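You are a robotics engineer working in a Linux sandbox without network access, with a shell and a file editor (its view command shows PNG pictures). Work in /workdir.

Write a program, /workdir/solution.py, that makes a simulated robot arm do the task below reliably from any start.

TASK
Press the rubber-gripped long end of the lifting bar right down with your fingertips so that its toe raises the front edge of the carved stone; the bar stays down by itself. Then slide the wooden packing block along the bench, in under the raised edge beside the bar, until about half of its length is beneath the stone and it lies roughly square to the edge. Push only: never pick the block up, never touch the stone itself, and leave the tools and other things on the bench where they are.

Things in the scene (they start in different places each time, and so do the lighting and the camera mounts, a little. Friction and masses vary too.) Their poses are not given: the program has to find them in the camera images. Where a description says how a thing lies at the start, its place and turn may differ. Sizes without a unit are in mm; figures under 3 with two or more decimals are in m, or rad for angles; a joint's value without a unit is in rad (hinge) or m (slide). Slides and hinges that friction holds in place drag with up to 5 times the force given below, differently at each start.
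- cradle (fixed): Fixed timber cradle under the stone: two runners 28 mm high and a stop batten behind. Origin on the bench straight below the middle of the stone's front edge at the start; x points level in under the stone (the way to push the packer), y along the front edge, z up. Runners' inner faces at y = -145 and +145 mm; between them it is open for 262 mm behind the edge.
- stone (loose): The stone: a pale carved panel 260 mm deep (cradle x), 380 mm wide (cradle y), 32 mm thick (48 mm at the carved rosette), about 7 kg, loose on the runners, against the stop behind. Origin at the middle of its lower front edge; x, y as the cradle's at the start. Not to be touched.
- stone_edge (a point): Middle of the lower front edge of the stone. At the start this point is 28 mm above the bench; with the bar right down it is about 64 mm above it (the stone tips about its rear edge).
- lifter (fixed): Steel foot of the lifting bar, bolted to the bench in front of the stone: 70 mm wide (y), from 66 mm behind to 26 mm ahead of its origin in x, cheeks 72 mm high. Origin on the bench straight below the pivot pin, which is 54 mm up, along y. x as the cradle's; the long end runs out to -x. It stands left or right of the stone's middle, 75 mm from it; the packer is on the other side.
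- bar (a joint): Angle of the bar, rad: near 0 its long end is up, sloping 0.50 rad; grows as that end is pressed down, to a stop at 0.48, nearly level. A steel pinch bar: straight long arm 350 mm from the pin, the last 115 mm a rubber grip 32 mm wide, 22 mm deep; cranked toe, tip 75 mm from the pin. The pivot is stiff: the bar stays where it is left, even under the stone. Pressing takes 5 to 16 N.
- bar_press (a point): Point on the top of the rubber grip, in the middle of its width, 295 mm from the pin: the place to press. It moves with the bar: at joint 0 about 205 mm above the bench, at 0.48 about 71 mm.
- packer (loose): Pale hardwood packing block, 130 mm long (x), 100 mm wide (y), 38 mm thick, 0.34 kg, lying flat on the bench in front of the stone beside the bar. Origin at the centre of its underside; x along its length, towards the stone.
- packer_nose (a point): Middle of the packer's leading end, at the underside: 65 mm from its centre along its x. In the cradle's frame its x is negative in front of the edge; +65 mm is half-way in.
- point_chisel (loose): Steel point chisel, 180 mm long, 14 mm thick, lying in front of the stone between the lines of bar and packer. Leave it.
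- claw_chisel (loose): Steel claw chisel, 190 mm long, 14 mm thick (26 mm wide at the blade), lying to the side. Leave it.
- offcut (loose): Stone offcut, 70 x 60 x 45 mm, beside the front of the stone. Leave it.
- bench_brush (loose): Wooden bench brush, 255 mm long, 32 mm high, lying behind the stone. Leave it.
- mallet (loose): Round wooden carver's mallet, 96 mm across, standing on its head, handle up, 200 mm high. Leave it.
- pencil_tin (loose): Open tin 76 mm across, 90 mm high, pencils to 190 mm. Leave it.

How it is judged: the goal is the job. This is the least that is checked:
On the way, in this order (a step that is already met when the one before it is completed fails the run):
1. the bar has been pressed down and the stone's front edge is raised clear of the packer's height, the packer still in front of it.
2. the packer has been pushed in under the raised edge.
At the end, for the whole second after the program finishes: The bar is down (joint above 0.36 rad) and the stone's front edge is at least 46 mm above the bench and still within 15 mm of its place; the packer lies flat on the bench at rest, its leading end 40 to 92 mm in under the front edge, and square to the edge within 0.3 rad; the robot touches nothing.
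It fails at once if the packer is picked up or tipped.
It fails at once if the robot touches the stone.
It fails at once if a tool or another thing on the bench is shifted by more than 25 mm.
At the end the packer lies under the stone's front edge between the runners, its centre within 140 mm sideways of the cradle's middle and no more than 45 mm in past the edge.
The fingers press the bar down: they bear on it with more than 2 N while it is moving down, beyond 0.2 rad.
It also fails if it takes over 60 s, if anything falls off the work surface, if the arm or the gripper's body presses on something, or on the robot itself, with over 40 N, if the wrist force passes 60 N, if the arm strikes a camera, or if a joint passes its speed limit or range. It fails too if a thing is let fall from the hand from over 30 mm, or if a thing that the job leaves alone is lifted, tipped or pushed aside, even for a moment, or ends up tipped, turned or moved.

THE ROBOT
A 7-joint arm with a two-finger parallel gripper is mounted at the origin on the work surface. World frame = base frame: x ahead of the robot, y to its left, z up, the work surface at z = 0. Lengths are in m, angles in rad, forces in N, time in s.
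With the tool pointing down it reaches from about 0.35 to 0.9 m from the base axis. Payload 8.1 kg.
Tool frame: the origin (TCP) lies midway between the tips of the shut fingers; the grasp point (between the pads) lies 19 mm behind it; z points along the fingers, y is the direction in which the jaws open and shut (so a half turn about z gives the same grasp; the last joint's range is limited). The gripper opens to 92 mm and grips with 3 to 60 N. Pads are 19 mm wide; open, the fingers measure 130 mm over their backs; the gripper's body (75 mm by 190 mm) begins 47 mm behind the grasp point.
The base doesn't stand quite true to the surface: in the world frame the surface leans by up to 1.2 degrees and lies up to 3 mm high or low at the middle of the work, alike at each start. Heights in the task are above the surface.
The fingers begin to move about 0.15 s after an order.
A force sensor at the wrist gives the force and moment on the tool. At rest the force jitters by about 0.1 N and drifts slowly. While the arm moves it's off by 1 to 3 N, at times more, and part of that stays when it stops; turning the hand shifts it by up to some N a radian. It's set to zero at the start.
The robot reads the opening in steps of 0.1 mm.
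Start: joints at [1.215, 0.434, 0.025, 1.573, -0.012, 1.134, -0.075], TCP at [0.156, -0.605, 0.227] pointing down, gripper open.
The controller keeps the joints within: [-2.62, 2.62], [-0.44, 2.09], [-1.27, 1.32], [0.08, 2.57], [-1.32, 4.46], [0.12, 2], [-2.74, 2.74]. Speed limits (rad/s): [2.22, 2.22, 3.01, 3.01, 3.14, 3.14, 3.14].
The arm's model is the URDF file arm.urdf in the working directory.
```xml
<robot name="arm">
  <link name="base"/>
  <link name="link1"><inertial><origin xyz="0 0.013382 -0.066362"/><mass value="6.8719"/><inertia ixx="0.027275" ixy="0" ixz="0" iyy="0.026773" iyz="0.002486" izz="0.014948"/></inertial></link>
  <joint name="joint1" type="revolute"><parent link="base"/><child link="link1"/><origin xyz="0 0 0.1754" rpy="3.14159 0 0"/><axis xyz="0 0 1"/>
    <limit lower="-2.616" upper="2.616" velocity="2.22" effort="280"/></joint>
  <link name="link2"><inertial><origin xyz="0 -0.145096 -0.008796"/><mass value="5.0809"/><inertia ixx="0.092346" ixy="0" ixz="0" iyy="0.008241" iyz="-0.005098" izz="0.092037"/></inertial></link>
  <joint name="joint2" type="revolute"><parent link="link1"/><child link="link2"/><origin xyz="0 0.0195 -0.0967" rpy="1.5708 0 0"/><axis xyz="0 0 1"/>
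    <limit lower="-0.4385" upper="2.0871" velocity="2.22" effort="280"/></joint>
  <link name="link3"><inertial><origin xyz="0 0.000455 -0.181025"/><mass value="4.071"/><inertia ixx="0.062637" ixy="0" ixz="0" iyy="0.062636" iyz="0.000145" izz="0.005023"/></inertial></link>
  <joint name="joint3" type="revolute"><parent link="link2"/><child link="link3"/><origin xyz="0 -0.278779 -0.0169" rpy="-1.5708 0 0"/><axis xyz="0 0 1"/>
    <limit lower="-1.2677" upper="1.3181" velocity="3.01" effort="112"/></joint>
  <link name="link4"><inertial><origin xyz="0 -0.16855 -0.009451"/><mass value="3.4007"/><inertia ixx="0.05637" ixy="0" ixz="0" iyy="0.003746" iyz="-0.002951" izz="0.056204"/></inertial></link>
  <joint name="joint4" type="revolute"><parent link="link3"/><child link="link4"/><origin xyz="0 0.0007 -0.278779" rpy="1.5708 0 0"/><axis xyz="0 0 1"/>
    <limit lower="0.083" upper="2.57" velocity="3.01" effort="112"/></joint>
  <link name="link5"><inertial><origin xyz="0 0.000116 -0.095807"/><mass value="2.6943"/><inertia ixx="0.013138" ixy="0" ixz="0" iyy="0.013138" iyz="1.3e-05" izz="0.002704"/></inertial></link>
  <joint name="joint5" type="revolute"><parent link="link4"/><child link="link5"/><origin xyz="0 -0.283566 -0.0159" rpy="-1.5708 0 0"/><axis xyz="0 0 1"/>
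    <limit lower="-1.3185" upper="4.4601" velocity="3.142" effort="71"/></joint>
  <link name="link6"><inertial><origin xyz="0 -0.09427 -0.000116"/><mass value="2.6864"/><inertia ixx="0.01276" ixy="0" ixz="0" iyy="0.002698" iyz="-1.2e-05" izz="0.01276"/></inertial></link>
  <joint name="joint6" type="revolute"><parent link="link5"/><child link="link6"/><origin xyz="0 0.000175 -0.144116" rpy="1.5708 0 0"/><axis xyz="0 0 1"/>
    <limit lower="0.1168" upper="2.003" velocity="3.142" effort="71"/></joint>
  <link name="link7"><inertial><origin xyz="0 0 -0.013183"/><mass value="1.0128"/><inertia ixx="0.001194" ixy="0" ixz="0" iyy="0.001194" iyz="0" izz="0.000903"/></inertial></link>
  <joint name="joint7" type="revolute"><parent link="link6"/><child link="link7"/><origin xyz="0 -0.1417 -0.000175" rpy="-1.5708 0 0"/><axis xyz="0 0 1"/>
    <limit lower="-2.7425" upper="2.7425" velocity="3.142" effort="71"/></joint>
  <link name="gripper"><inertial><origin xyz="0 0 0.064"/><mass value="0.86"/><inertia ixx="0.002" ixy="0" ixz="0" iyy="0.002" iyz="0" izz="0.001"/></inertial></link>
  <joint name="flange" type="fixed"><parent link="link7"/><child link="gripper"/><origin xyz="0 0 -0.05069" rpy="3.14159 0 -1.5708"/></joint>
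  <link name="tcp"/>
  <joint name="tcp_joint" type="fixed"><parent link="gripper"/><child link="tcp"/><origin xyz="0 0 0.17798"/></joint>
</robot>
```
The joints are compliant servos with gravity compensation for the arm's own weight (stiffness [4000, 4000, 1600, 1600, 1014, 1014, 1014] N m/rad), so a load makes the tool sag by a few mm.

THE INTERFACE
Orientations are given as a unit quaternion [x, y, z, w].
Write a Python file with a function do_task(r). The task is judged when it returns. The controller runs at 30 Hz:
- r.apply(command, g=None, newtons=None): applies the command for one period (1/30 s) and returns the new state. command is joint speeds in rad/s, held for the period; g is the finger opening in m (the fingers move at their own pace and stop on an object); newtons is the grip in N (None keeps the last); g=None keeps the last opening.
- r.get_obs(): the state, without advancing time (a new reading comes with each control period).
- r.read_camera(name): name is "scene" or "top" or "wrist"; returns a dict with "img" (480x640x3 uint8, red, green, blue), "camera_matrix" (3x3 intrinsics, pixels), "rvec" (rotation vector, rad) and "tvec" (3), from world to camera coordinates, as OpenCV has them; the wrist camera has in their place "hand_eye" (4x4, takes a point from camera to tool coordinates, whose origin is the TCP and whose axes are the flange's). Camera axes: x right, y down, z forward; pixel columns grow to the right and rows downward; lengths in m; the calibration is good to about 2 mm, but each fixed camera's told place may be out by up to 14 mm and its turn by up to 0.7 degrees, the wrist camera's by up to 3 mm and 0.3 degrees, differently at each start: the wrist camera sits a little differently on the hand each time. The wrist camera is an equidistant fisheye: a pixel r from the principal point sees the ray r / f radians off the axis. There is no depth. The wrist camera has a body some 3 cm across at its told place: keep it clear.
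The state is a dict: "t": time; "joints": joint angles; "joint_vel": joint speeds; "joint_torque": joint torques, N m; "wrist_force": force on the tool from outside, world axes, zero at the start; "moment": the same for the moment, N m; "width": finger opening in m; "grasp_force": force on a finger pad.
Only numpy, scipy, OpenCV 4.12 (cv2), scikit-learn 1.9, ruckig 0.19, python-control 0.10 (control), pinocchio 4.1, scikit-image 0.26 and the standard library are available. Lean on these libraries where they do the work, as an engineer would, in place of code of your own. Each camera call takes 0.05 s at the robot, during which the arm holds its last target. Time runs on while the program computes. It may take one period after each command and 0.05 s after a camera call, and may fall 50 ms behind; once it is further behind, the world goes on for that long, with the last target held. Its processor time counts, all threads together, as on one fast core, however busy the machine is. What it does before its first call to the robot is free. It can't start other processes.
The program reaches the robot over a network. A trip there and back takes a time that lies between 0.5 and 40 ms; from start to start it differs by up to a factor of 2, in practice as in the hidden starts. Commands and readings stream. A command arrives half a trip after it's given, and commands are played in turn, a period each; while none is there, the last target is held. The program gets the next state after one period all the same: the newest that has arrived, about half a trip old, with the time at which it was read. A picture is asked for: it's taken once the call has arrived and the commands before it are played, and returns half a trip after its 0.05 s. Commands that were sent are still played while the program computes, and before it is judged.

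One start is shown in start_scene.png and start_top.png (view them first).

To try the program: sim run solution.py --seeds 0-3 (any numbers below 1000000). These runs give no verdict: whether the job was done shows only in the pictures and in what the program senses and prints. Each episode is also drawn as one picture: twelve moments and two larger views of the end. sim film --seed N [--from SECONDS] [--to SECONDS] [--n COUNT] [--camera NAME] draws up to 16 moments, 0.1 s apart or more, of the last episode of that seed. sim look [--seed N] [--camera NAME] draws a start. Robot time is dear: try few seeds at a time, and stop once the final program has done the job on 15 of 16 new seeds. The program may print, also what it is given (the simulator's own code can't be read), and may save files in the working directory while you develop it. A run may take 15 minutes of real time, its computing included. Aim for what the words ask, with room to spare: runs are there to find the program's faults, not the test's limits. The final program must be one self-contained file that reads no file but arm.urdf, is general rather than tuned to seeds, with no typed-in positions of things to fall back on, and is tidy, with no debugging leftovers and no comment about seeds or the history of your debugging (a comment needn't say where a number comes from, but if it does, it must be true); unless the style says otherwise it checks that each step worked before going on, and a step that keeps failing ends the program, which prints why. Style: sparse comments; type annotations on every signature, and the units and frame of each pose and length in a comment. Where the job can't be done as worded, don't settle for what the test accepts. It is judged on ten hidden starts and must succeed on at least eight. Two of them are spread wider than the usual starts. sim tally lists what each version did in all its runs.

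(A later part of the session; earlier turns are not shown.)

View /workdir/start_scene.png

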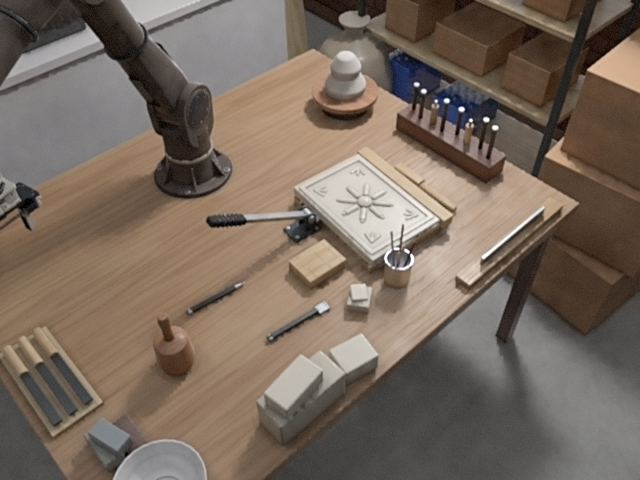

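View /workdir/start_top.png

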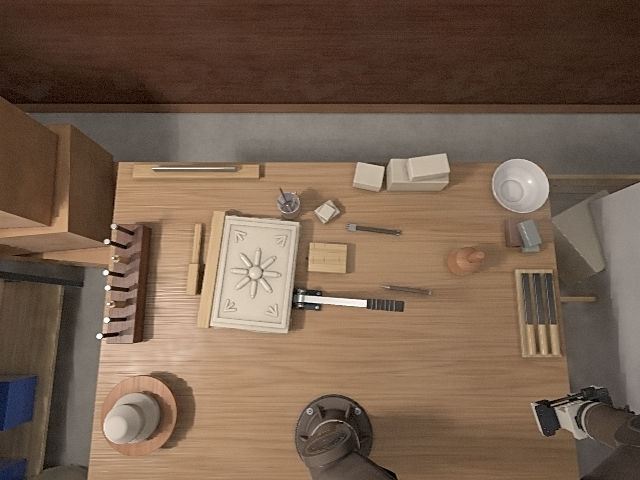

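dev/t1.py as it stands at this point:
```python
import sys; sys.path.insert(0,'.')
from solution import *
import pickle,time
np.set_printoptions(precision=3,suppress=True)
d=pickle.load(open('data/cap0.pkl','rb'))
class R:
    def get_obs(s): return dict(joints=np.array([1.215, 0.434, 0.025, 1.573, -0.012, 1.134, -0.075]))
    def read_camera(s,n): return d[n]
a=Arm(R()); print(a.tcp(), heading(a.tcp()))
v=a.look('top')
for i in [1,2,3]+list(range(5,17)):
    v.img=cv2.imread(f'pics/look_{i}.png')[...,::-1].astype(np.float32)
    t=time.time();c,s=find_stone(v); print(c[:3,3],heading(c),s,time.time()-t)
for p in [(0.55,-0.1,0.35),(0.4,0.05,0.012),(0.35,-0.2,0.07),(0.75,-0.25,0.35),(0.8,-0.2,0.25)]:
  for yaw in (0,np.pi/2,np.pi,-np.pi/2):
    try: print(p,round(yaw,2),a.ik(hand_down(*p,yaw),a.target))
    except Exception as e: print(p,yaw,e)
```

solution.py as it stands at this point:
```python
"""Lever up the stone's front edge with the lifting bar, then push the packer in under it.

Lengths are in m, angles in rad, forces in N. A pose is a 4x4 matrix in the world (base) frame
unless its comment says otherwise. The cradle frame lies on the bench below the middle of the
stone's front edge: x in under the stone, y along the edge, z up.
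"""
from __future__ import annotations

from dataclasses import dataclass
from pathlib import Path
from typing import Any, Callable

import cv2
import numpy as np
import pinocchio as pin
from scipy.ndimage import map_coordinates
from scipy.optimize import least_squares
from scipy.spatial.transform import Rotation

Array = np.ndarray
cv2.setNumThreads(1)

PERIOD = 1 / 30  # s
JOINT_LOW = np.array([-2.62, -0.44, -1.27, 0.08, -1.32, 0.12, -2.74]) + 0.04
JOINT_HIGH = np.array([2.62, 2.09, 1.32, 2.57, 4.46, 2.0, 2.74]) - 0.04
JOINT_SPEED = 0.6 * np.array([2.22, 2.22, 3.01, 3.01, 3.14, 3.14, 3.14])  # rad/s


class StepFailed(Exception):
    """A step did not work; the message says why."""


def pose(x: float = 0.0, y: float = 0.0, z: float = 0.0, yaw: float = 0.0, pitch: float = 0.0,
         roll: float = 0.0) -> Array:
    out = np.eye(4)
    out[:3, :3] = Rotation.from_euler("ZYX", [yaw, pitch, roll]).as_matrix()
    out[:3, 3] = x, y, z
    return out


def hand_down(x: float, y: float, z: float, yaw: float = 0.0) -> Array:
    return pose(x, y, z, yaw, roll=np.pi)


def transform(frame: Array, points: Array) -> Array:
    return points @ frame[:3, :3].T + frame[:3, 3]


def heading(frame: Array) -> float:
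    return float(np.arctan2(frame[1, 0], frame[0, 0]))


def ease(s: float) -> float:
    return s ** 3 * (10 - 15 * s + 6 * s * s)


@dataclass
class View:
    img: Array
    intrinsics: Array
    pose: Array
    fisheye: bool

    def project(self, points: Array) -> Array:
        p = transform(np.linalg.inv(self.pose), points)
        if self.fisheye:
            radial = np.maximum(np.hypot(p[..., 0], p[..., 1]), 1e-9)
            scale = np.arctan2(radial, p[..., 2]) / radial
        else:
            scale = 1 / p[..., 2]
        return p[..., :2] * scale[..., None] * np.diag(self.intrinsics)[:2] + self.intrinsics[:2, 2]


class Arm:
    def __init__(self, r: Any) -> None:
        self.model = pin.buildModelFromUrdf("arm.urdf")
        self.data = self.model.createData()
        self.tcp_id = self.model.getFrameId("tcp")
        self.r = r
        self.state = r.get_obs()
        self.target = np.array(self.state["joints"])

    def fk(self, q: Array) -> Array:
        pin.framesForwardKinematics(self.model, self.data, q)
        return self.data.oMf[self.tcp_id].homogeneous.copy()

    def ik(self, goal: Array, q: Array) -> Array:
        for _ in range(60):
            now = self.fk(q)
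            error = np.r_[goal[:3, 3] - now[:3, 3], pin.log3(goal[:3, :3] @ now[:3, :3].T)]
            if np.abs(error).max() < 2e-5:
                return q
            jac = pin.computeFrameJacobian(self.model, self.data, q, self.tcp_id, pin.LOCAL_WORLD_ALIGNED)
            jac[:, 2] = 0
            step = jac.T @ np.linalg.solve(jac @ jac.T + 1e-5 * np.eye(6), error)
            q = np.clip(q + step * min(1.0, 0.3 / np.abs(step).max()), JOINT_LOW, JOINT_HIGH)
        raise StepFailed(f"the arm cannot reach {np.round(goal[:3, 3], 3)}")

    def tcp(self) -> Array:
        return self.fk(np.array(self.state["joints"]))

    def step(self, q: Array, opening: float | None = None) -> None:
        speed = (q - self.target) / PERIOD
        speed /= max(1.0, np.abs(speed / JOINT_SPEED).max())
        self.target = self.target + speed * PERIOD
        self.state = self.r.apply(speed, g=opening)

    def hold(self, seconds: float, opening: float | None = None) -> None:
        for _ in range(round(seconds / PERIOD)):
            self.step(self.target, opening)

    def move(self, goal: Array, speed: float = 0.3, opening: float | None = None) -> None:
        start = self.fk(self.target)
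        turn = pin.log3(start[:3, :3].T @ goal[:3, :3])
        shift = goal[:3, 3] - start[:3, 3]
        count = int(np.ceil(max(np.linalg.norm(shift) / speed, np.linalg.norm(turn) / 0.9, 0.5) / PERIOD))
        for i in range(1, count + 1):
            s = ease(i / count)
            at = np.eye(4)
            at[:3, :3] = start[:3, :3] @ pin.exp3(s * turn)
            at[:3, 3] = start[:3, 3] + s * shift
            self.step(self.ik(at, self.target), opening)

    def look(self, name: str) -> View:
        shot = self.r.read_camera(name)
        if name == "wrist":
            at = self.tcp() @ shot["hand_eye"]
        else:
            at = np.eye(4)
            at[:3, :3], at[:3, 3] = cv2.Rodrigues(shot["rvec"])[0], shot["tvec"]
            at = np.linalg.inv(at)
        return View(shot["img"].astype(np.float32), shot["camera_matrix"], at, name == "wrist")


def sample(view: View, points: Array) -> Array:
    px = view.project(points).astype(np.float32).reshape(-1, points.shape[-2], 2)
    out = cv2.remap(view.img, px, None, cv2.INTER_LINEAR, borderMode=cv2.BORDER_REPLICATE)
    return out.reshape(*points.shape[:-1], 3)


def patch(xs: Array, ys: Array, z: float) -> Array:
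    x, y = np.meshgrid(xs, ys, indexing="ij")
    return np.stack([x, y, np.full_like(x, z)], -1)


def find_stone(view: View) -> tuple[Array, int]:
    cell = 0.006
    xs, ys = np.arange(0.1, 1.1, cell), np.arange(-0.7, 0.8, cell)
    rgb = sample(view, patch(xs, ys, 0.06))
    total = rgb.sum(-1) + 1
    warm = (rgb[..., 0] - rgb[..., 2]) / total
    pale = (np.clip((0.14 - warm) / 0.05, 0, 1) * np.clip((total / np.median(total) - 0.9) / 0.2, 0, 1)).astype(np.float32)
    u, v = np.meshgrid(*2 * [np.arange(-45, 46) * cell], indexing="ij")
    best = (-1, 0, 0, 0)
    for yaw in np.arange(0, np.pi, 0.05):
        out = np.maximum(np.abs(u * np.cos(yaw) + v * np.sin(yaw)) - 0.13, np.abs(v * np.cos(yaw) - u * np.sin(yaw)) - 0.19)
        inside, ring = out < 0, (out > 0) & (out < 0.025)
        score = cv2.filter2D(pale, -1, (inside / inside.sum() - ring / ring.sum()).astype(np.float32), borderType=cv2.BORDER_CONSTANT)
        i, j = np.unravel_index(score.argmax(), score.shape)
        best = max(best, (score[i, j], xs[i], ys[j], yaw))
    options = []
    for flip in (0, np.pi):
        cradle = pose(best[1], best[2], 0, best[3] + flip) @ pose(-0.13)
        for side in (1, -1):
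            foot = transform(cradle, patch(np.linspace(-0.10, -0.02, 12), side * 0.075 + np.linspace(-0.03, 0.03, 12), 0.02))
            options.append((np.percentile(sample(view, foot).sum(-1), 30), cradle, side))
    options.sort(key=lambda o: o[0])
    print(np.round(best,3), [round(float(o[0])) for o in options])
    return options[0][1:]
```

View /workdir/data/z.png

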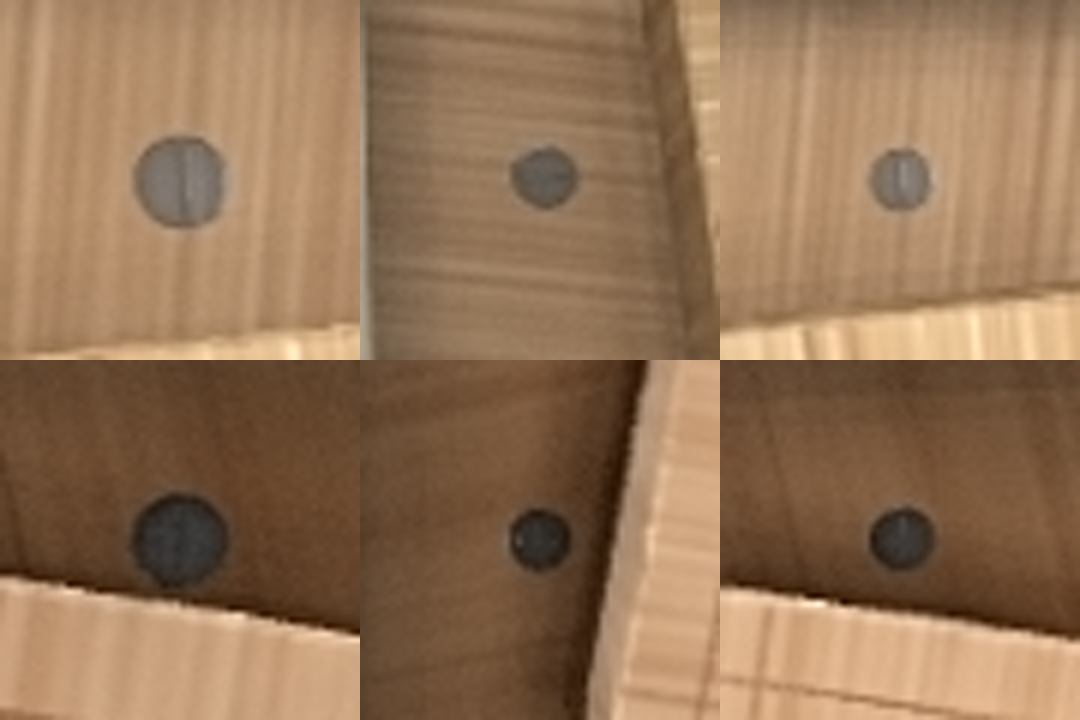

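```bash
cd /workdir; cat > solution.py <<'E'
"""Lever up the stone's front edge with the lifting bar, then push the packer in under it.

Lengths are in m, angles in rad, forces in N, times in s. A pose is a 4x4 matrix in the world
(base) frame unless its comment says otherwise. The cradle frame lies on the bench below the
middle of the stone's front edge: x in under the stone, y along the edge, z up.
"""
from dataclasses import dataclass, replace
from typing import Any, Callable, Sequence

import cv2
import numpy as np
import pinocchio as pin
from scipy.ndimage import convolve1d
from scipy.optimize import least_squares

Array = np.ndarray

PERIOD = 1 / 30  # s
JOINT_LOW = np.array([-2.62, -0.44, -1.27, 0.08, -1.32, 0.12, -2.74]) + 0.04  # rad
JOINT_HIGH = np.array([2.62, 2.09, 1.32, 2.57, 4.46, 2.0, 2.74]) - 0.04  # rad
JOINT_SPEED = 0.6 * np.array([2.22, 2.22, 3.01, 3.01, 3.14, 3.14, 3.14])  # rad/s
TRAVEL_HEIGHT = 0.32  # m, TCP above the bench; clears the raised bar, the mallet and the pencils
CAMERA_AHEAD = 0.067  # m, wrist camera from the TCP along tool x
HAND_ROW = 255  # px; the hand fills the wrist picture below this row
ATTEMPTS = 3

STONE_DEPTH, STONE_WIDTH, STONE_THICKNESS = 0.260, 0.380, 0.032  # m, cradle x, y, z
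RUNNER_HEIGHT, RUNNER_Y = 0.028, 0.145  # m, cradle z and |y| of the inner faces
LIFTER_Y, LIFTER_HALF_WIDTH, PIN_HEIGHT = 0.075, 0.035, 0.054  # m, cradle |y|, y and z
BAR_SLOPE, BAR_STOP = 0.50, 0.48  # rad: slope at joint 0, joint value at the stop
PRESS_POINT = np.array([-0.295, 0.0, 0.011])  # m, bar frame (origin at the pin, x towards the toe)
PACKER_LENGTH, PACKER_WIDTH, PACKER_THICKNESS = 0.130, 0.100, 0.038  # m, packer x, y, z

PRESS_LIMIT = 45.0  # N
STOP_RISE = 10.0  # N above the bar's drag that shows it is on its stop
EDGE_RAISED = 0.052  # m, least height of the stone's edge above the bench before pushing
PUSH_OPENING = 0.056  # m between the fingers; two contacts keep the packer square to the hand
PUSH_HEIGHT = 0.020  # m, fingertips above the bench; passes over the chisels
FINGER_REACH = 0.010  # m, pushing face of the fingers from the TCP along tool x
PUSH_LIMIT = 12.0  # N
TURN_RADIUS = 0.15  # m, tightest curve along which the packer is pushed


class StepFailed(Exception):
    """A step did not work; the message says why."""


def pose(x: float = 0.0, y: float = 0.0, z: float = 0.0, yaw: float = 0.0, pitch: float = 0.0,
         roll: float = 0.0) -> Array:
    """Pose in its parent frame from a position (m) and roll, pitch and yaw (rad)."""
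    out = np.eye(4)
    out[:3, :3] = pin.rpy.rpyToMatrix(roll, pitch, yaw)
    out[:3, 3] = x, y, z
    return out


def hand_down(x: float, y: float, z: float) -> Array:
    """TCP pose in its parent frame (m): fingers down, jaws along y, camera on the +x side."""
    return pose(x, y, z, roll=np.pi)


def transform(frame: Array, points: Array) -> Array:
    """Points (m) given in a frame, in that frame's parent."""
    return points @ frame[:3, :3].T + frame[:3, 3]


def grid(xs: Array, ys: Array, z: float) -> Array:
    """Level grid of points (m), indexed by x and then y."""
    x, y = np.meshgrid(xs, ys, indexing="ij")
    return np.stack([x, y, np.full_like(x, z)], -1)


@dataclass(frozen=True)
class Scene:
    """What is known of the poses of the stone, the bar and the packer."""
    x: float  # m and rad: the cradle frame in the world frame
    y: float
    z: float
    yaw: float
    pin_x: float  # m, the bar's pin in the cradle frame
    pin_y: float
    bar: float = 0.0  # rad, the bar's joint
    tilt: float = 0.0  # rad, the stone about its rear edge
    packer_x: float = 0.0  # m and rad: centre of the packer's underside in the cradle frame
    packer_y: float = 0.0
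    packer_z: float = 0.0
    packer_yaw: float = 0.0

    def cradle_pose(self) -> Array:
        return pose(self.x, self.y, self.z, self.yaw)

    def stone_pose(self) -> Array:
        hinge = pose(STONE_DEPTH, 0.0, RUNNER_HEIGHT, pitch=self.tilt)
        return self.cradle_pose() @ hinge @ pose(-STONE_DEPTH)

    def bar_pose(self) -> Array:
        return self.cradle_pose() @ pose(self.pin_x, self.pin_y, PIN_HEIGHT, pitch=BAR_SLOPE - self.bar)

    def packer_pose(self) -> Array:
        return self.cradle_pose() @ pose(self.packer_x, self.packer_y, self.packer_z, self.packer_yaw)

    def edge_height(self) -> float:
        """Height (m) of the stone's lower front edge above the bench."""
        return float(RUNNER_HEIGHT + STONE_DEPTH * np.sin(self.tilt))

    def nose_depth(self) -> float:
        """Cradle x (m) of the packer's leading end."""
        return float(self.packer_x + PACKER_LENGTH / 2 * np.cos(self.packer_yaw))

    def lane_y(self) -> float:
        """Cradle y (m) midway between the lifter's foot and the runner on the packer's side."""
        return float(-np.sign(self.pin_y) * (RUNNER_Y - LIFTER_Y + LIFTER_HALF_WIDTH) / 2)


@dataclass(frozen=True)
class View:
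    """A picture and the camera that took it."""
    img: Array
    intrinsics: Array
    camera_pose: Array
    fisheye: bool

    def project(self, points: Array) -> Array:
        """Pixels of world points (m)."""
        p = transform(np.linalg.inv(self.camera_pose), points)
        if self.fisheye:
            radial = np.maximum(np.hypot(p[..., 0], p[..., 1]), 1e-9)
            scale = np.arctan2(radial, p[..., 2]) / radial
        else:
            scale = 1 / p[..., 2]
        return p[..., :2] * scale[..., None] * np.diag(self.intrinsics)[:2] + self.intrinsics[:2, 2]

    def colours(self, points: Array) -> Array:
        """Colours at a 2-D array of world points (m); NaN where they are out of sight."""
        px = self.project(points).astype(np.float32)
        rgb = cv2.remap(self.img, px, None, cv2.INTER_LINEAR, borderMode=cv2.BORDER_REPLICATE)
        last = (self.img.shape[1] - 1, HAND_ROW if self.fisheye else self.img.shape[0] - 1)
        rgb[((px < 0) | (px > last)).any(-1)] = np.nan
        return rgb


def greyness(rgb: Array) -> Array:
    """High on stone and low on wood, in light and in shade alike."""
    return (rgb[..., 1] - rgb[..., 0]) / (rgb.sum(-1) + 10)


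def lightness(rgb: Array) -> Array:
    return np.log(rgb.sum(-1) + 30)


def darkness(rgb: Array) -> Array:
    return -np.log(rgb[..., 0] + 20)


@dataclass(frozen=True)
class Part:
    """A box whose outline is fitted to pictures."""
    name: str
    pose_in: Callable[[Scene], Array]
    low: tuple[float, float, float]  # m, opposite corners in the part's own frame
    high: tuple[float, float, float]
    shade: Callable[[Array], Array]  # higher on the part than around it
    contrast: float  # least step in shade that counts as an edge
    sides_match_top: bool


STONE = Part("stone", Scene.stone_pose, (0.0, -STONE_WIDTH / 2, 0.0),
             (STONE_DEPTH, STONE_WIDTH / 2, STONE_THICKNESS), greyness, 0.025, True)
GRIP = Part("bar's grip", Scene.bar_pose, (-0.350, -0.016, -0.011), (-0.235, 0.016, 0.011),
            darkness, 0.15, True)
PACKER = Part("packer", Scene.packer_pose, (-PACKER_LENGTH / 2, -PACKER_WIDTH / 2, 0.0),
              (PACKER_LENGTH / 2, PACKER_WIDTH / 2, PACKER_THICKNESS), lightness, 0.06, False)


@dataclass(frozen=True)
class Edges:
    """Outline points of a part, matched to edges in one picture."""
    view: View
    points: Array  # m, the part's own frame
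    pixels: Array
    normals: Array  # unit vectors across the edges in the picture
    sought: int

    def errors(self, part_pose: Array) -> Array:
        """Distances (px) between the edges and the outline of the part at that pose."""
        return ((self.view.project(transform(part_pose, self.points)) - self.pixels) * self.normals).sum(-1)


def outline(part: Part, eye: Array) -> tuple[Array, Array]:
    """Outline points (m) and outward normals of a part seen from eye (m), all in its own frame."""
    points, normals = [], []
    for axis in (0, 1):
        for sign, corner in ((-1, part.low), (1, part.high)):
            side_shows = sign * (eye[axis] - corner[axis]) > 0
            if side_shows and not part.sides_match_top:
                continue
            for along in np.linspace(part.low[1 - axis] + 0.006, part.high[1 - axis] - 0.006, 30):
                point = np.array([along, along, part.low[2] if side_shows else part.high[2]])
                point[axis] = corner[axis]
                points.append(point)
                normals.append(sign * np.eye(3)[axis])
    return np.array(points), np.array(normals)


def match_edges(part: Part, scene: Scene, view: View, reach: float) -> Edges:
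    """Find the strongest edge within reach (m) across the part's outline."""
    frame = part.pose_in(scene)
    points, normals = outline(part, transform(np.linalg.inv(frame), view.camera_pose[:3, 3]))
    spacing, half = 0.0005, 5
    count = round(reach / spacing) + half
    offsets = np.arange(-count, count + 1) * spacing
    lines = transform(frame, points[:, None] + offsets[:, None] * normals[:, None])
    shade = part.shade(view.colours(lines))
    if part is PACKER:
        shade[transform(np.linalg.inv(scene.cradle_pose()), lines)[..., 0] > -0.008] = np.nan
    steps = convolve1d(shade, np.sign(np.arange(-half, half + 1)) / half, axis=1)
    steps[:, :half] = steps[:, -half:] = np.nan
    in_sight = np.isfinite(steps[:, count])
    steps = np.nan_to_num(steps)
    found = in_sight & (steps.max(1) > part.contrast)
    hits = lines[found, steps.argmax(1)[found]]
    pixels = view.project(hits)
    tangents = view.project(hits + 0.001 * np.cross(normals[found], (0, 0, 1)) @ frame[:3, :3].T) - pixels
    across = tangents[:, ::-1] * (1, -1) / np.linalg.norm(tangents, axis=1, keepdims=True)
    return Edges(view, points[found], pixels, across, int(in_sight.sum()))


def fit(part: Part, scene: Scene, views: Sequence[View], free: dict[str, float], reach: float) -> Scene:
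    """Fit a part to pictures; free maps the fields to adjust to their spread (m or rad)."""
    guess, spread = np.array([getattr(scene, name) for name in free]), np.array(list(free.values()))

    def moved(change: Array) -> Scene:
        return replace(scene, **dict(zip(free, guess + change * spread)))

    def residuals(change: Array, matches: Sequence[Edges]) -> Array:
        frame = part.pose_in(moved(change))
        return np.concatenate([change] + [edges.errors(frame) for edges in matches])

    change = np.zeros(len(free))
    for window in (reach, reach / 2, 0.006, 0.004):
        matches = [match_edges(part, moved(change), view, window) for view in views]
        change = least_squares(residuals, change, args=(matches,), loss="soft_l1", max_nfev=15).x
    agreeing = int((np.abs(residuals(change, matches)[len(free):]) < 2.5).sum())
    sought = sum(edges.sought for edges in matches)
    if agreeing < max(25, 0.5 * sought):
        raise StepFailed(f"the {part.name} was not recognised ({agreeing} of {sought} edge points agree)")
    return moved(change)


def find_stone(view: View) -> Scene:
    """Rough scene from the top camera: a stone-sized grey patch with the dark lifter before it."""
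    cell = 0.006  # m
    xs, ys = np.arange(0.1, 1.1, cell), np.arange(-0.7, 0.8, cell)  # m, world frame
    rgb = view.colours(grid(xs, ys, RUNNER_HEIGHT + STONE_THICKNESS))
    grey, light = greyness(rgb), lightness(rgb)
    wood = np.nanpercentile(grey, 30)
    pale = np.clip((grey - wood) / 0.03 - 1, 0, 1) * np.clip((light - np.nanmedian(light)) / 0.2 + 0.5, 0, 1)
    pale = np.nan_to_num(pale).astype(np.float32)
    window = grid(*2 * [np.arange(-45, 46) * cell], 0.0)
    best = (-np.inf, 0.0, 0.0, 0.0)
    for yaw in np.arange(0, np.pi, 0.05):
        local = np.abs(transform(pose(yaw=-yaw), window))
        outside = np.maximum(local[..., 0] - STONE_DEPTH / 2, local[..., 1] - STONE_WIDTH / 2)
        inner, ring = outside < 0, (outside > 0) & (outside < 0.025)
        score = cv2.filter2D(pale, -1, inner / inner.sum() - ring / ring.sum(), borderType=cv2.BORDER_CONSTANT)
        i, j = np.unravel_index(score.argmax(), score.shape)
        best = max(best, (score[i, j], xs[i], ys[j], yaw))
    score, x, y, yaw = best
    if score < 0.35:
        raise StepFailed("the stone was not found in the top picture")

    def grey_along_bar(scene: Scene) -> float:
        line = transform(scene.bar_pose(), grid(np.linspace(-0.33, 0.0, 40), np.linspace(-0.012, 0.012, 7), 0.008))
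        return float(np.nan_to_num(greyness(view.colours(line)), nan=wood).max(1).mean())

    def dark_at_foot(scene: Scene) -> float:
        foot = grid(scene.pin_x + np.linspace(-0.06, 0.02, 12), scene.pin_y + np.linspace(-0.03, 0.03, 12), 0.02)
        shade = darkness(view.colours(transform(scene.cradle_pose(), foot)))
        return float(np.percentile(np.nan_to_num(shade, nan=-np.log(275)), 70))

    options = [Scene(x - STONE_DEPTH / 2 * np.cos(turn), y - STONE_DEPTH / 2 * np.sin(turn), 0.0, turn,
                     pin_x=-0.035, pin_y=side * LIFTER_Y)
               for turn in (yaw, yaw - np.pi) for side in (1, -1)]
    return max(options, key=lambda scene: 10 * grey_along_bar(scene) + dark_at_foot(scene))


def find_packer(scene: Scene, view: View) -> Scene:
    """Rough packer pose: the packer-sized patch before the stone that is lighter on every side."""
    cell = 0.002  # m
    xs, ys = np.arange(-0.32, 0.0, cell), scene.lane_y() + np.arange(-0.16, 0.16, cell)  # m, cradle frame
    light = lightness(view.colours(transform(scene.cradle_pose(), grid(xs, ys, PACKER_THICKNESS))))
    light = np.nan_to_num(light, nan=np.nanmedian(light))
    window = grid(*2 * [np.arange(-46, 47) * cell], 0.0)
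    best = (-np.inf, 0.0, 0.0, 0.0)
    for yaw in np.arange(-0.75, 0.76, 0.05):
        local = transform(pose(yaw=-yaw), window)
        score = np.zeros_like(light)
        for axis in (0, 1):
            beside = np.abs(local[..., 1 - axis]) < PACKER.high[1 - axis]
            for sign in (-1, 1):
                outside = sign * local[..., axis] - PACKER.high[axis]
                inner, outer = (beside & (np.abs(outside + shift) < 0.003) for shift in (0.003, -0.003))
                step = cv2.filter2D(light, -1, inner / inner.sum() - outer / outer.sum())
                score += np.sqrt(np.clip(step, 0, 0.5))
        i, j = np.unravel_index(score.argmax(), score.shape)
        best = max(best, (score[i, j], xs[i], ys[j], yaw))
    return replace(scene, packer_x=best[1], packer_y=best[2], packer_yaw=best[3])


class Arm:
    """Cartesian motion and sensing on top of the joint-speed interface."""

    def __init__(self, robot: Any) -> None:
        self.model = pin.buildModelFromUrdf("arm.urdf")
        self.data = self.model.createData()
        self.tcp_id = self.model.getFrameId("tcp")
        self.robot = robot
        self.state = robot.get_obs()
        self.target = np.array(self.state["joints"])
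        self.opening: float | None = None  # m

    def forward(self, joints: Array) -> Array:
        pin.framesForwardKinematics(self.model, self.data, joints)
        return self.data.oMf[self.tcp_id].homogeneous.copy()

    def inverse(self, goal: Array) -> Array:
        joints = self.target
        for _ in range(60):
            now = self.forward(joints)
            error = np.r_[goal[:3, 3] - now[:3, 3], pin.log3(goal[:3, :3] @ now[:3, :3].T)]
            if np.abs(error).max() < 2e-5:
                return joints
            jac = pin.computeFrameJacobian(self.model, self.data, joints, self.tcp_id, pin.LOCAL_WORLD_ALIGNED)
            jac[:, 2] = 0  # joint 3 stays still, which keeps the elbow up
            change = jac.T @ np.linalg.solve(jac @ jac.T + 1e-5 * np.eye(6), error)
            joints = np.clip(joints + change * min(1.0, 0.3 / np.abs(change).max()), JOINT_LOW, JOINT_HIGH)
        raise StepFailed(f"the arm cannot reach {np.round(goal[:3, 3], 3)}")

    def tcp(self) -> Array:
        return self.forward(np.array(self.state["joints"]))

    def force(self) -> Array:
        return np.array(self.state["wrist_force"])

    def command(self, joints: Array) -> None:
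        speed = (joints - self.target) / PERIOD
        speed /= max(1.0, np.abs(speed / JOINT_SPEED).max())
        self.target = self.target + speed * PERIOD
        self.state = self.robot.apply(speed, g=self.opening)

    def step_to(self, goal: Array) -> None:
        self.command(self.inverse(goal))

    def settle(self, seconds: float = 0.3) -> None:
        for _ in range(round(seconds / PERIOD)):
            self.command(self.target)

    def move(self, goal: Array, speed: float = 0.22, limit: float = np.inf) -> None:
        """Straight move at a mean speed (m/s); fails if the force changes by more than limit (N)."""
        start, zero = self.forward(self.target), self.force()
        shift, turn = goal[:3, 3] - start[:3, 3], pin.log3(start[:3, :3].T @ goal[:3, :3])
        duration = max(np.linalg.norm(shift) / speed, np.linalg.norm(turn) / 0.6, 0.5)
        for t in np.linspace(0, 1, round(duration / PERIOD) + 1)[1:]:
            share = t ** 3 * (10 - 15 * t + 6 * t ** 2)
            at = pose(*(start[:3, 3] + share * shift))
            at[:3, :3] = start[:3, :3] @ pin.exp3(share * turn)
            self.step_to(at)
            if np.linalg.norm(self.force() - zero) > limit:
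                raise StepFailed("the hand met something on its way down")

    def rise(self) -> None:
        goal = self.forward(self.target)
        if goal[2, 3] < TRAVEL_HEIGHT - 0.01:
            goal[2, 3] = TRAVEL_HEIGHT
            self.move(goal)

    def descend(self, goal: Array) -> None:
        """Go over the goal at the present height, then down to it, slowly for the last part."""
        over = goal.copy()
        over[2, 3] = self.forward(self.target)[2, 3]
        self.move(over)
        if over[2, 3] > goal[2, 3] + 0.06:
            self.move(pose(z=0.04) @ goal, speed=0.18, limit=15.0)
        self.move(goal, speed=0.05, limit=10.0)
        self.settle()

    def look(self, name: str) -> View:
        shot = self.robot.read_camera(name)
        if name == "wrist":
            camera_pose = self.tcp() @ shot["hand_eye"]
        else:
            world = pose(*np.ravel(shot["tvec"]))
            world[:3, :3] = cv2.Rodrigues(shot["rvec"])[0]
            camera_pose = np.linalg.inv(world)
        return View(shot["img"].astype(np.float32), shot["camera_matrix"], camera_pose, name == "wrist")


def look_down(arm: Arm, scene: Scene, x: float, y: float, height: float = TRAVEL_HEIGHT) -> View:
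    """Wrist picture from over (x, y) with the TCP at a height; all in m, cradle frame."""
    arm.move(scene.cradle_pose() @ hand_down(x - CAMERA_AHEAD, y, height))
    arm.settle()
    return arm.look("wrist")


def fit_packer(scene: Scene, views: Sequence[View], with_height: bool) -> Scene:
    free = {"packer_x": 0.02, "packer_y": 0.02, "packer_yaw": 0.2}
    return fit(PACKER, scene, views, free | ({"packer_z": 0.003} if with_height else {}), reach=0.012)


def survey(arm: Arm) -> Scene:
    """Find the stone from the top camera, then measure stone, packer and bar with the wrist camera."""
    arm.rise()
    scene = find_stone(arm.look("top"))
    views = [look_down(arm, scene, -0.01, 0.0), look_down(arm, scene, -0.11, scene.lane_y())]
    scene = fit(STONE, scene, views, {"x": 0.03, "y": 0.03, "z": 0.005, "yaw": 0.1}, reach=0.045)
    scene = fit_packer(find_packer(scene, views[1]), views, with_height=True)
    views = [look_down(arm, scene, scene.pin_x + x, scene.pin_y + y) for x, y in ((-0.23, scene.lane_y()), (-0.27, 0.0))]
    return fit(GRIP, scene, views, {"pin_x": 0.02, "pin_y": 0.01, "bar": 0.03}, reach=0.03)


def press_pose(scene: Scene, angle: float) -> Array:
    """TCP pose on the press point for a bar angle (rad)."""
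    point = transform(replace(scene, bar=angle).bar_pose(), PRESS_POINT)
    return pose(*point, yaw=scene.yaw) @ hand_down(0.0, 0.0, 0.0)


def press_bar(arm: Arm, scene: Scene) -> Scene:
    """Follow the grip's arc with shut fingers until the force rises at the bar's stop."""
    angle = scene.bar - 0.08
    arm.descend(press_pose(scene, angle))
    zero, rate = arm.force(), 0.0
    drag: list[float] = []
    while angle < BAR_STOP + 0.12:
        near_stop = angle > BAR_STOP - 0.05
        rate += np.clip((0.04 if near_stop else 0.15) - rate, -0.02, 0.02)  # rad/s
        angle += rate * PERIOD
        arm.step_to(press_pose(scene, angle))
        load = float(np.linalg.norm(arm.force() - zero))
        if not near_stop:
            drag.append(load)
        if load > PRESS_LIMIT or (near_stop and load > max(drag[-20:], default=0.0) + STOP_RISE):
            break
    arm.settle(0.1)
    height = arm.tcp()[2, 3] - scene.z - PIN_HEIGHT - PRESS_POINT[2]  # m, grip's axis above the pin
    arm.move(pose(z=0.02) @ arm.forward(arm.target), speed=0.04)
    arm.rise()
    return replace(scene, bar=BAR_SLOPE - float(np.arcsin(height / -PRESS_POINT[0])))


def raise_stone(arm: Arm, scene: Scene) -> Scene:
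    for _ in range(ATTEMPTS):
        scene = press_bar(arm, scene)
        view = look_down(arm, scene, scene.pin_x - 0.29, scene.pin_y)
        try:
            scene = fit(GRIP, scene, [view], {"bar": 0.1, "pin_y": 0.01}, reach=0.02)
        except StepFailed:
            scene = fit(GRIP, replace(scene, bar=0.0), [view], {"bar": 0.1, "pin_y": 0.01}, reach=0.02)
        view = look_down(arm, scene, -0.09, scene.lane_y())
        scene = fit(STONE, replace(scene, tilt=0.28 * scene.bar), [view], {"tilt": 0.1}, reach=0.025)
        print(f"bar at {scene.bar:.2f} rad, stone's edge {1000 * scene.edge_height():.0f} mm above the bench")
        if scene.bar > BAR_STOP - 0.06 and scene.edge_height() > EDGE_RAISED:
            return scene
    raise StepFailed("the bar does not stay down with the stone's edge raised")


def push_pose(scene: Scene, gap: float = 0.0) -> Array:
    """TCP pose with the fingers a gap (m) behind the packer's rear end."""
    return scene.packer_pose() @ hand_down(-PACKER_LENGTH / 2 - FINGER_REACH - gap, 0.0, PUSH_HEIGHT)


def push_packer(arm: Arm, scene: Scene) -> Scene:
    """Steer the packer into its lane and square it while pushing its centre up to the edge."""
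    arm.descend(push_pose(scene, gap=0.015))
    zero, speed, gap = arm.force(), 0.0, 0.015
    while scene.packer_x < 0 and np.linalg.norm(arm.force() - zero) < PUSH_LIMIT:
        speed = min(speed + 0.003, 0.03, 0.006 - 2 * scene.packer_x)  # m/s
        advance = speed * PERIOD
        if gap > 0:
            gap -= advance
        else:
            aim = np.clip((scene.lane_y() - scene.packer_y) / 0.1, -0.15, 0.15)
            aim *= np.clip((-scene.packer_x - 0.02) / 0.04, 0, 1)
            yaw = scene.packer_yaw + np.clip(aim - scene.packer_yaw, -advance / TURN_RADIUS, advance / TURN_RADIUS)
            scene = replace(scene, packer_x=scene.packer_x + advance * np.cos(yaw),
                            packer_y=scene.packer_y + advance * np.sin(yaw), packer_yaw=yaw)
        arm.step_to(push_pose(scene, gap))
    arm.move(push_pose(scene, gap=0.02), speed=0.04)
    arm.move(pose(z=0.12) @ push_pose(scene, gap=0.02))
    return scene


def measure_packer(arm: Arm, scene: Scene, with_height: bool) -> Scene:
    view = look_down(arm, scene, min(scene.packer_x, -0.04), scene.packer_y, height=0.2)
    return fit_packer(scene, [view], with_height)


def insert_packer(arm: Arm, scene: Scene) -> None:
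    arm.opening = PUSH_OPENING
    scene = measure_packer(arm, scene, with_height=True)
    for _ in range(ATTEMPTS):
        scene = measure_packer(arm, push_packer(arm, scene), with_height=False)
        print(f"packer {1000 * scene.nose_depth():.0f} mm in, {scene.packer_yaw:.2f} rad off square")
        if abs(scene.packer_x) < 0.012 and abs(scene.packer_yaw) < 0.2:
            return
        if scene.packer_x > 0:
            raise StepFailed("the packer is too far in or askew, and pushing cannot mend that")
    raise StepFailed("the packer does not go half-way in")


def do_task(r: Any) -> None:
    arm = Arm(r)
    arm.opening = 0.0
    try:
        insert_packer(arm, raise_stone(arm, survey(arm)))
        print("done")
    except StepFailed as reason:
        print(f"stopped: {reason}")
        arm.rise()
E
cat > dev/t2.py <<'E'
import sys; sys.path.insert(0,'.')
import solution as S
from solution import *
import pickle,time,glob
np.set_printoptions(precision=3,suppress=True)
def show(s): return ' '.join(f'{k}={v:.4f}' for k,v in s.__dict__.items())
def draw(v,s):
    im=v.img.astype(np.uint8)[...,::-1].copy()
    for p in (STONE,GRIP,PACKER):
        f=p.pose_in(s); pts,_=outline(p,transform(np.linalg.inv(f),v.camera_pose[:3,3]))
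        for x,y in v.project(transform(f,pts)): cv2.circle(im,(int(round(x)),int(round(y))),1,(0,0,255),-1)
    return im[:290]
if __name__=='__main__':
  out=[]
  for f in sorted(glob.glob('data/cap1_*')):
    vs=[View(x[0].astype(np.float32),*x[1:]) for x in pickle.load(open(f,'rb'))[2]]
    t=time.time()
    s=find_stone(vs[0]); print(show(s),time.time()-t)
    s=fit(STONE,s,[vs[4],vs[6]],{"x": 0.03, "y": 0.03, "z": 0.005, "yaw": 0.1},0.045);print(show(s),time.time()-t)
    s=find_packer(s,vs[6]);print(show(s),time.time()-t)
    s=fit_packer(s,[vs[4],vs[6]],True);print(show(s),time.time()-t)
    print(show(fit_packer(s,[vs[7]],True)))
    s=fit(GRIP,s,[vs[5]],{"pin_x": 0.02, "pin_y": 0.01, "bar": 0.03},0.03);print(show(s),time.time()-t)
    print(show(fit(GRIP,s,[vs[5],vs[2]],{"pin_x": 0.02, "pin_y": 0.01, "bar": 0.03},0.03)))
    out+=[np.hstack([draw(vs[i],s) for i in r]) for r in ((2,4,5),(3,6,7))]
  cv2.imwrite('data/o.png',np.vstack(out))
  v=vs[0]
  for i in [1,2,3]+list(range(5,17)):
    s=find_stone(replace(v,img=cv2.imread(f'pics/look_{i}.png')[...,::-1].astype(np.float32))); print(show(s)[:70])
E
python3 dev/t2.py
```

View /workdir/data/o.png

```text
x=0.5423 y=0.1784 z=0.0000 yaw=1.6500 pin_x=-0.0350 pin_y=0.0750 bar=0.0000 tilt=0.0000 packer_x=0.0000 packer_y=0.0000 packer_z=0.0000 packer_yaw=0.0000 0.17271804809570312
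x=0.5518 y=0.1652 z=0.0003 yaw=1.6782 pin_x=-0.0350 pin_y=0.0750 bar=0.0000 tilt=0.0000 packer_x=0.0000 packer_y=0.0000 packer_z=0.0000 packer_yaw=0.0000 0.21505498886108398
x=0.5518 y=0.1652 z=0.0003 yaw=1.6782 pin_x=-0.0350 pin_y=0.0750 bar=0.0000 tilt=0.0000 packer_x=-0.1260 packer_y=-0.0745 packer_z=0.0000 packer_yaw=0.1000 0.4386153221130371
x=0.5518 y=0.1652 z=0.0003 yaw=1.6782 pin_x=-0.0350 pin_y=0.0750 bar=0.0000 tilt=0.0000 packer_x=-0.1268 packer_y=-0.0745 packer_z=-0.0037 packer_yaw=0.0968 0.4582560062408447
x=0.5518 y=0.1652 z=0.0003 yaw=1.6782 pin_x=-0.0350 pin_y=0.0750 bar=0.0000 tilt=0.0000 packer_x=-0.1269 packer_y=-0.0748 packer_z=-0.0038 packer_yaw=0.0950
x=0.5518 y=0.1652 z=0.0003 yaw=1.6782 pin_x=-0.0365 pin_y=0.0647 bar=0.0566 tilt=0.0000 packer_x=-0.1268 packer_y=-0.0745 packer_z=-0.0037 packer_yaw=0.0968 0.48802661895751953
x=0.5518 y=0.1652 z=0.0003 yaw=1.6782 pin_x=-0.0380 pin_y=0.0651 bar=0.0447 tilt=0.0000 packer_x=-0.1268 packer_y=-0.0745 packer_z=-0.0037 packer_yaw=0.0968
x=0.5575 y=0.1512 z=0.0000 yaw=1.3500 pin_x=-0.0350 pin_y=-0.0750 bar=0.0000 tilt=0.0000 packer_x=0.0000 packer_y=0.0000 packer_z=0.0000 packer_yaw=0.0000 0.15575528144836426
x=0.5529 y=0.1518 z=-0.0010 yaw=1.3717 pin_x=-0.0350 pin_y=-0.0750 bar=0.0000 tilt=0.0000 packer_x=0.0000 packer_y=0.0000 packer_z=0.0000 packer_yaw=0.0000 0.18737077713012695
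x=0.5529 y=0.1518 z=-0.0010 yaw=1.3717 pin_x=-0.0350 pin_y=-0.0750 bar=0.0000 tilt=0.0000 packer_x=-0.1180 packer_y=0.0725 packer_z=0.0000 packer_yaw=-0.2000 0.4142758846282959
x=0.5529 y=0.1518 z=-0.0010 yaw=1.3717 pin_x=-0.0350 pin_y=-0.0750 bar=0.0000 tilt=0.0000 packer_x=-0.1171 packer_y=0.0722 packer_z=0.0014 packer_yaw=-0.1818 0.4382941722869873
x=0.5529 y=0.1518 z=-0.0010 yaw=1.3717 pin_x=-0.0350 pin_y=-0.0750 bar=0.0000 tilt=0.0000 packer_x=-0.1170 packer_y=0.0714 packer_z=0.0002 packer_yaw=-0.1826
x=0.5529 y=0.1518 z=-0.0010 yaw=1.3717 pin_x=-0.0316 pin_y=-0.0914 bar=0.0781 tilt=0.0000 packer_x=-0.1171 packer_y=0.0722 packer_z=0.0014 packer_yaw=-0.1818 0.4709296226501465
x=0.5529 y=0.1518 z=-0.0010 yaw=1.3717 pin_x=-0.0358 pin_y=-0.0906 bar=0.0482 tilt=0.0000 packer_x=-0.1171 packer_y=0.0722 packer_z=0.0014 packer_yaw=-0.1818
x=0.5575 y=0.1512 z=0.0000 yaw=1.3500 pin_x=-0.0350 pin_y=-0.0750 bar=
x=0.5543 y=0.1784 z=0.0000 yaw=1.6500 pin_x=-0.0350 pin_y=0.0750 bar=0
x=0.6119 y=0.1019 z=0.0000 yaw=1.4000 pin_x=-0.0350 pin_y=-0.0750 bar=
x=0.5473 y=-0.0260 z=0.0000 yaw=1.5500 pin_x=-0.0350 pin_y=-0.0750 bar
x=0.4979 y=0.1259 z=0.0000 yaw=1.4000 pin_x=-0.0350 pin_y=0.0750 bar=0
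x=0.6063 y=0.1249 z=0.0000 yaw=1.4500 pin_x=-0.0350 pin_y=-0.0750 bar=
x=0.4988 y=-0.0137 z=0.0000 yaw=1.5000 pin_x=-0.0350 pin_y=-0.0750 bar
x=0.5519 y=0.1079 z=0.0000 yaw=1.4000 pin_x=-0.0350 pin_y=0.0750 bar=0
x=0.5298 y=0.1301 z=0.0000 yaw=1.6000 pin_x=-0.0350 pin_y=-0.0750 bar=
x=0.5358 y=0.0641 z=0.0000 yaw=1.6000 pin_x=-0.0350 pin_y=-0.0750 bar=
x=0.5103 y=0.0169 z=0.0000 yaw=1.4500 pin_x=-0.0350 pin_y=0.0750 bar=0
x=0.5399 y=-0.0061 z=0.0000 yaw=1.4000 pin_x=-0.0350 pin_y=0.0750 bar=
x=0.5219 y=0.0659 z=0.0000 yaw=1.4000 pin_x=-0.0350 pin_y=0.0750 bar=0
x=0.5288 y=0.0163 z=0.0000 yaw=1.5000 pin_x=-0.0350 pin_y=0.0750 bar=0
x=0.5483 y=0.1544 z=0.0000 yaw=1.6500 pin_x=-0.0350 pin_y=0.0750 bar=0
```

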